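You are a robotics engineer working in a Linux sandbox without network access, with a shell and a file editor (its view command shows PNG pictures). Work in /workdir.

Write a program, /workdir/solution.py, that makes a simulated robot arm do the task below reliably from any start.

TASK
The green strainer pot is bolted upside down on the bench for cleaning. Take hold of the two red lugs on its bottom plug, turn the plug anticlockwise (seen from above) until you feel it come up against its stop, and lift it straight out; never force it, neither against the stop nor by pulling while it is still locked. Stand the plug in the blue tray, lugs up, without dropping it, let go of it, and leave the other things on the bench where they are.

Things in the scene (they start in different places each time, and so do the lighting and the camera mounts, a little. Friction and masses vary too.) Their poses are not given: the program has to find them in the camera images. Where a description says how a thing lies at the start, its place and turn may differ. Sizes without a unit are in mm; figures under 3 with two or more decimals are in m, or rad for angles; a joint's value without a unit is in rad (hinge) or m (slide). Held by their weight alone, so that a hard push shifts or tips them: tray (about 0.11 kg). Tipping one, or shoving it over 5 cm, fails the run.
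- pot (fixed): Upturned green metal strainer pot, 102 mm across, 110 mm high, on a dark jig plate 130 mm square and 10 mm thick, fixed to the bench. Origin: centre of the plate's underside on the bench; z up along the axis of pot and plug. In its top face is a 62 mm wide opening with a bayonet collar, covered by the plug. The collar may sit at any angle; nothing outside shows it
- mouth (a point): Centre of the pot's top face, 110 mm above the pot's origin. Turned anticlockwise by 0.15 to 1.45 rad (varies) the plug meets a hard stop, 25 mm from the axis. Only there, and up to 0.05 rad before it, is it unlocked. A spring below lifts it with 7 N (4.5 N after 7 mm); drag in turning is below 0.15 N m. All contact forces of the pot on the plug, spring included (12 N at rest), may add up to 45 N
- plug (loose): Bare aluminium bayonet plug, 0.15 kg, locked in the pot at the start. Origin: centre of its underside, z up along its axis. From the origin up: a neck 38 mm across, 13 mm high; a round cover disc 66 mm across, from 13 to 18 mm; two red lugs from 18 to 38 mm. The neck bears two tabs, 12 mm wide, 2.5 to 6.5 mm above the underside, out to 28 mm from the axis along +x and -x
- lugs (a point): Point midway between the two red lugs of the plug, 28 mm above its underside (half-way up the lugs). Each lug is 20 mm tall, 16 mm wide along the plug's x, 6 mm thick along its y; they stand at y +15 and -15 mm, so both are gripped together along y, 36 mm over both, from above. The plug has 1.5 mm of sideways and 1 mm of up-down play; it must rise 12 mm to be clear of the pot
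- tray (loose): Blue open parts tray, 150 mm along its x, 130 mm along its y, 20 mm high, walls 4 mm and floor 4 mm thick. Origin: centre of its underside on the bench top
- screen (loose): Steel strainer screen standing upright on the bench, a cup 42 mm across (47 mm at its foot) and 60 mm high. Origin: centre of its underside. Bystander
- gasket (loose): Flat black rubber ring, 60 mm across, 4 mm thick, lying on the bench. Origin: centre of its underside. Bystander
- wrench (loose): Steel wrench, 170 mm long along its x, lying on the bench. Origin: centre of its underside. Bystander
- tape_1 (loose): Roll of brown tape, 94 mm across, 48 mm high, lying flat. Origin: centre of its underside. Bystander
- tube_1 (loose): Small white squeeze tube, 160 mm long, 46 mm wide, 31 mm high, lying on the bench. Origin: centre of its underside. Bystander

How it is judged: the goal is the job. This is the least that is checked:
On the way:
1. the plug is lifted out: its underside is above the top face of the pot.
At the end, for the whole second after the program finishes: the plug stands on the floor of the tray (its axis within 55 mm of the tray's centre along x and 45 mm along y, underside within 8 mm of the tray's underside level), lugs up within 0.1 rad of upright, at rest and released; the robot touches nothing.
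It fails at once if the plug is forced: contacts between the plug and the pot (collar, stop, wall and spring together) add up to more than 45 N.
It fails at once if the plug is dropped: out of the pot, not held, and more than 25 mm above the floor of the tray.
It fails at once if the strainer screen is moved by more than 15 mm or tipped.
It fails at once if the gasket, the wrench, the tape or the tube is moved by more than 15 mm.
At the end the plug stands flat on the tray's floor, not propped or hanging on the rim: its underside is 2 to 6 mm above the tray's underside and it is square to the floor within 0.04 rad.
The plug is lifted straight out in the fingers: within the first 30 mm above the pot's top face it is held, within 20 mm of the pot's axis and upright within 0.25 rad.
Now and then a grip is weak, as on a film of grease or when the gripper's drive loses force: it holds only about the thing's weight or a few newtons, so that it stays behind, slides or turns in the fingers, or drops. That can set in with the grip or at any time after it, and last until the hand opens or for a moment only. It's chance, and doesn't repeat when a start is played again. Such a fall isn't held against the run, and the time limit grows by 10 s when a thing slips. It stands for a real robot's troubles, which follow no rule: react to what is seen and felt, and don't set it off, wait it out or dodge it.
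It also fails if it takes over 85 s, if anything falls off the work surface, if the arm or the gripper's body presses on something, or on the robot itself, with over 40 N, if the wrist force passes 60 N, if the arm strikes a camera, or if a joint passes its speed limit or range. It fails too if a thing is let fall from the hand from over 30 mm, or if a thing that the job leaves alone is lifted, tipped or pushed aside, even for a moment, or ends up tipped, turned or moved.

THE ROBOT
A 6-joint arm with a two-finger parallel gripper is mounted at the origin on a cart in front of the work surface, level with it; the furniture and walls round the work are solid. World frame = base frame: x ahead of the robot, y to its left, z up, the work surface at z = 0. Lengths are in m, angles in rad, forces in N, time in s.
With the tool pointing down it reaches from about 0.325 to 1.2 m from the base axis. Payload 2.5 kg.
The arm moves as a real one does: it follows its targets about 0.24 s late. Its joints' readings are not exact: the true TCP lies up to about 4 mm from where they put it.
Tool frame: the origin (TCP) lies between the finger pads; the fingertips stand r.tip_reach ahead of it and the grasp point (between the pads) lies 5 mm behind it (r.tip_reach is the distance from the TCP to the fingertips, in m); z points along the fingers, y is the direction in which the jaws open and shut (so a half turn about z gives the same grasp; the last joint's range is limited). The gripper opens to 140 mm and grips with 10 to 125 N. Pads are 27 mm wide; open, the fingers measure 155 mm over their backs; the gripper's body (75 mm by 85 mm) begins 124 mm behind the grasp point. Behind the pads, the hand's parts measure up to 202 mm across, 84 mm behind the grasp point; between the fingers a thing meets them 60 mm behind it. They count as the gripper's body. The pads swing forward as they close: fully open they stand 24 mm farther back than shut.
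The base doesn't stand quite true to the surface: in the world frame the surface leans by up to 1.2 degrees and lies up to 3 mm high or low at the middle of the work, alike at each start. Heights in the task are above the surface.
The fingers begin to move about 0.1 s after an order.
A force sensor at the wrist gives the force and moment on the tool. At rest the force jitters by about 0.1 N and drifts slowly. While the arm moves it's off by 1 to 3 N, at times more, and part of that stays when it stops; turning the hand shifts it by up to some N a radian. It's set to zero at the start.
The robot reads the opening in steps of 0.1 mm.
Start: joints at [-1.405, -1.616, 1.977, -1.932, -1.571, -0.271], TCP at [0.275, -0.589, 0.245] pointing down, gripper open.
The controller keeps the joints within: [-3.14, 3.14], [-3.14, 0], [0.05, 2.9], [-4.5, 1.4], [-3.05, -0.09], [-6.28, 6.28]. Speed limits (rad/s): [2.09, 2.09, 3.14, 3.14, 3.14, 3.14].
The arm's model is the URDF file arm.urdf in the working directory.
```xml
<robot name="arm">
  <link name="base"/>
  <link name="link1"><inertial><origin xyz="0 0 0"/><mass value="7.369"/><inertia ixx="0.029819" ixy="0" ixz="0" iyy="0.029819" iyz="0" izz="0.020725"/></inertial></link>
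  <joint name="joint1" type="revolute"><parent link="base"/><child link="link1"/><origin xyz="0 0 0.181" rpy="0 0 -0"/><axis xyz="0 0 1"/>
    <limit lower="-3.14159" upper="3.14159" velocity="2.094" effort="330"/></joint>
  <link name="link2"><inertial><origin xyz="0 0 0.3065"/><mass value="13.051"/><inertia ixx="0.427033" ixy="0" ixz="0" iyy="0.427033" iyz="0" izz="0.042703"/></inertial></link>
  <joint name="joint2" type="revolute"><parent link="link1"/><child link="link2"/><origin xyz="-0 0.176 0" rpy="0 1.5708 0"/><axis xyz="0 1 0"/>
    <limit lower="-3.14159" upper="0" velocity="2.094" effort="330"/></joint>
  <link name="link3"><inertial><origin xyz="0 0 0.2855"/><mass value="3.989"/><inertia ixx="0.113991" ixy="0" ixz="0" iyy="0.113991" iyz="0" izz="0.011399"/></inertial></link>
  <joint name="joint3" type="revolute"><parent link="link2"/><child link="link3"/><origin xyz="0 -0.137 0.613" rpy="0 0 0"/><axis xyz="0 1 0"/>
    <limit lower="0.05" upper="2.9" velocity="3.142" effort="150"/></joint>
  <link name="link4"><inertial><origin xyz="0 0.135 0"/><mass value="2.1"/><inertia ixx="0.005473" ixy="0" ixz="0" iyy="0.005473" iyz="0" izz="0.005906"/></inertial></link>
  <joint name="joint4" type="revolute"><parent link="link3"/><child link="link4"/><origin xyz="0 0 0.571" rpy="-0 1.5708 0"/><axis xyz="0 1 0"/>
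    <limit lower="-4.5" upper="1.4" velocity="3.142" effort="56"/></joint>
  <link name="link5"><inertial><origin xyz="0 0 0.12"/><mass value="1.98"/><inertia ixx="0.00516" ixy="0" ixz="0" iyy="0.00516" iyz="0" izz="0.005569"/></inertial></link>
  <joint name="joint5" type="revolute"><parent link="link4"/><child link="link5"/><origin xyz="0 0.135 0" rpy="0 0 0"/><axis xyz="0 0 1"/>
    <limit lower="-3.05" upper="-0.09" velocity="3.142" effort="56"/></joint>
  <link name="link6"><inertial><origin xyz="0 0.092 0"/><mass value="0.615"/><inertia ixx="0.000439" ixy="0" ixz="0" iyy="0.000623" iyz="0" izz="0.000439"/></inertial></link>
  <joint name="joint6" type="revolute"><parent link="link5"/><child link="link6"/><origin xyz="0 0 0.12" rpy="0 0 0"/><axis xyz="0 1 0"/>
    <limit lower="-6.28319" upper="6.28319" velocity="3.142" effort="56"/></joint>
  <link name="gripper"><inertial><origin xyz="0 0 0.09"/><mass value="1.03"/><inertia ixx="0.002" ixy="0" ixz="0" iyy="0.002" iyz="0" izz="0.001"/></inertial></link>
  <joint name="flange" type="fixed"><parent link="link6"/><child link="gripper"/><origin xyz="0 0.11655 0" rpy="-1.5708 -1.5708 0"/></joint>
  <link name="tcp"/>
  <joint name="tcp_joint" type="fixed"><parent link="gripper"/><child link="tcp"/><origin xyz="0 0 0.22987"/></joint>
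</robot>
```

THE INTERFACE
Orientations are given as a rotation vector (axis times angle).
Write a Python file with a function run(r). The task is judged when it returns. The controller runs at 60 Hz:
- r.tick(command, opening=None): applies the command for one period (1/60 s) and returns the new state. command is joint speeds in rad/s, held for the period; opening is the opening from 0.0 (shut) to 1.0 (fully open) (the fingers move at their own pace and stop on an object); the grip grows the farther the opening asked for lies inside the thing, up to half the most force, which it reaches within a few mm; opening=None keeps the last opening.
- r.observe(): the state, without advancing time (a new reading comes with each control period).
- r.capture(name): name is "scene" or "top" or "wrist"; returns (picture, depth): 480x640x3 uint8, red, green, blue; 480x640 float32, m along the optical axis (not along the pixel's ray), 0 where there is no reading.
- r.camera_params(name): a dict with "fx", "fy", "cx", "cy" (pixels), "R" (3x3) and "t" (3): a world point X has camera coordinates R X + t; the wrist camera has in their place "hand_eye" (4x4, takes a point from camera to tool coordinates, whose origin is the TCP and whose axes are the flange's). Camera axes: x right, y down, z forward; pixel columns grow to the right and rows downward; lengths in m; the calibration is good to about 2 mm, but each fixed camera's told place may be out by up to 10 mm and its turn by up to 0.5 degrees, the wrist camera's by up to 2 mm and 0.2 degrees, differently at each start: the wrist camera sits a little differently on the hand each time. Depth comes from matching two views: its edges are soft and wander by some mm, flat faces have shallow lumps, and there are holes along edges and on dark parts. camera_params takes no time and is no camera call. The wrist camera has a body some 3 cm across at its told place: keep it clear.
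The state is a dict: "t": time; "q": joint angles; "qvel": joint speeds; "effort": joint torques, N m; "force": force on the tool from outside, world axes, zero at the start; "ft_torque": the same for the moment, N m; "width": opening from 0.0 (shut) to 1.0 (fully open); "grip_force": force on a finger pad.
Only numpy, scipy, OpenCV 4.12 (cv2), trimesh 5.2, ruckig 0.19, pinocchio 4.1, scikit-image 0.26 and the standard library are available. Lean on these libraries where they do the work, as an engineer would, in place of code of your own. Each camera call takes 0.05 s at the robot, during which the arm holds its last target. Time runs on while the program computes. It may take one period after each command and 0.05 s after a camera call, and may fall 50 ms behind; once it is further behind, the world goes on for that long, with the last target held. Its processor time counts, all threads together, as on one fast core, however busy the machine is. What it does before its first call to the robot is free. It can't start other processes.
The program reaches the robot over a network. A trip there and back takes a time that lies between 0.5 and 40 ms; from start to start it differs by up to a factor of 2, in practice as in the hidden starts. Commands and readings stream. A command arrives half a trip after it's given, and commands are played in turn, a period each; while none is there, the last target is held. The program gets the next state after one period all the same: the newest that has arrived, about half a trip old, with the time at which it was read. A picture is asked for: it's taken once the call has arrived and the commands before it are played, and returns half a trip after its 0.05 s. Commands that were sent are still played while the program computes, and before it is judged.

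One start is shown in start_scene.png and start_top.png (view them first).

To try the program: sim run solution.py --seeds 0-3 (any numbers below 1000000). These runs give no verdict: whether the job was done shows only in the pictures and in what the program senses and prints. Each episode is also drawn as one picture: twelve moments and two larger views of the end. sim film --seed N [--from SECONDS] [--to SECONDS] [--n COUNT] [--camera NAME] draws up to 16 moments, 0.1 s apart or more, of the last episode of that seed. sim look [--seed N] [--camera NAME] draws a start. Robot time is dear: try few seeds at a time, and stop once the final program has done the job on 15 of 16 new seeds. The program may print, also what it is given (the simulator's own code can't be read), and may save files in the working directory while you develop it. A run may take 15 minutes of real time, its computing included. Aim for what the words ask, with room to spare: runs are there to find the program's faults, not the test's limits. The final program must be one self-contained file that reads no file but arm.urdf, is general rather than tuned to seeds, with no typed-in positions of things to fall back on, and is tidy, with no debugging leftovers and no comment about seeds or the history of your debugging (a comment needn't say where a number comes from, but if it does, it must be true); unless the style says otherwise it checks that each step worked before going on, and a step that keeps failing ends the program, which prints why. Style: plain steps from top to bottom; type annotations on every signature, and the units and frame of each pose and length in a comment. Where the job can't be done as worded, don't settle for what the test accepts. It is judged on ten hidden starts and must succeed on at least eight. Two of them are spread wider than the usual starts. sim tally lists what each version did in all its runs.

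View /workdir/start_scene.png

View /workdir/start_top.png

```bash
cd /workdir; ls -la; sim --help; sim run --help; sim film --help; sim look --help; nproc; python -V
```

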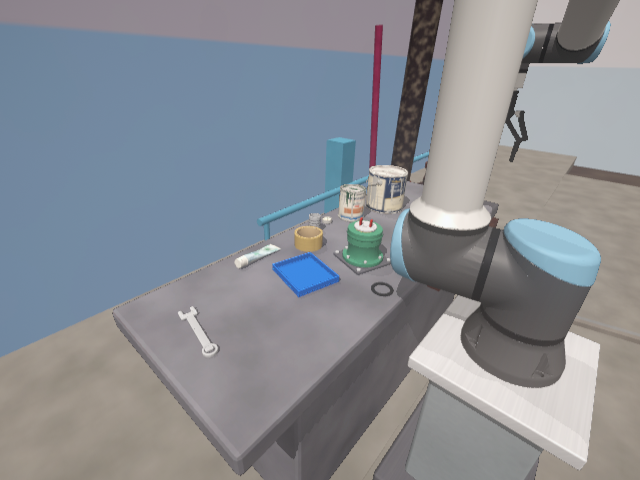

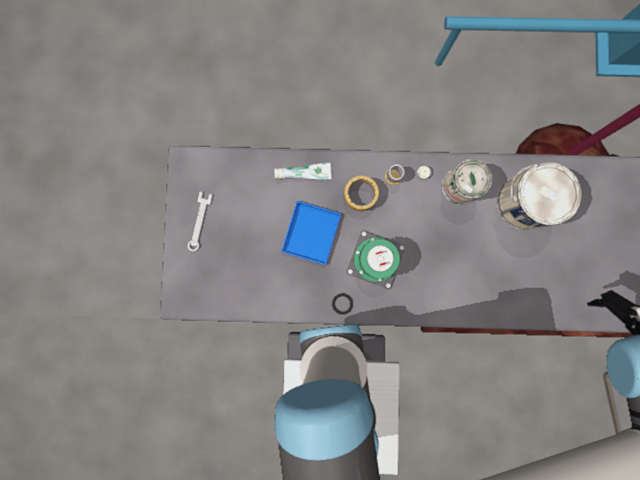

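```text
total 616
drwxr-xr-x  3 agent agent   4096 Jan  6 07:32 .
drwxr-xr-x 23 root  root    4096 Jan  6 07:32 ..
-rw-r--r--  1 agent agent   2862 Jan  1  1970 arm.urdf
drwxr-xr-x  2 agent agent   4096 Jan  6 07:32 pics
-rw-r--r--  1 agent agent 281440 Jan  1  1970 start_scene.png
-rw-r--r--  1 agent agent 328241 Jan  1  1970 start_top.png
usage: sim [-h] {run,look,film,tally} ...

positional arguments:
  {run,look,film,tally}

options:
  -h, --help            show this help message and exit
usage: sim run [-h] [--seeds SEEDS] [--film] program

positional arguments:
  program

options:
  -h, --help     show this help message and exit
  --seeds SEEDS
  --film
usage: sim film [-h] [--seed SEED] [--from START] [--to STOP] [--n N]
                [--camera CAMERA]

options:
  -h, --help       show this help message and exit
  --seed SEED
  --from START
  --to STOP
  --n N
  --camera CAMERA
usage: sim look [-h] [--seed SEED] [--camera CAMERA]

options:
  -h, --help       show this help message and exit
  --seed SEED
  --camera CAMERA
4
Python 3.13.15
```

```bash
cd /workdir; for s in 1 2 3 4 5 6; do sim look --seed $s --camera top; done; sim look --seed 1 --camera wrist;  ls pics; sim tally
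```

```text
picture: /workdir/pics/look_1.png
picture: /workdir/pics/look_2.png
picture: /workdir/pics/look_3.png
picture: /workdir/pics/look_4.png
picture: /workdir/pics/look_5.png
picture: /workdir/pics/look_6.png
picture: /workdir/pics/look_7.png
look_1.png
look_2.png
look_3.png
look_4.png
look_5.png
look_6.png
look_7.png
no runs yet
```

```bash
cd /workdir; python -c "
import cv2,numpy as np
im=[cv2.imread(f'pics/look_{i}.png') for i in range(1,8)]
print([i.shape for i in im])
im=[cv2.resize(i,(640,480)) for i in im]
cv2.imwrite('m.png',np.vstack([np.hstack(im[:3]),np.hstack(im[3:6])]))"
```

View /workdir/m.png

View /workdir/pics/look_7.png

```text
[(480, 640, 3), (480, 640, 3), (480, 640, 3), (480, 640, 3), (480, 640, 3), (480, 640, 3), (480, 640, 3)]
```

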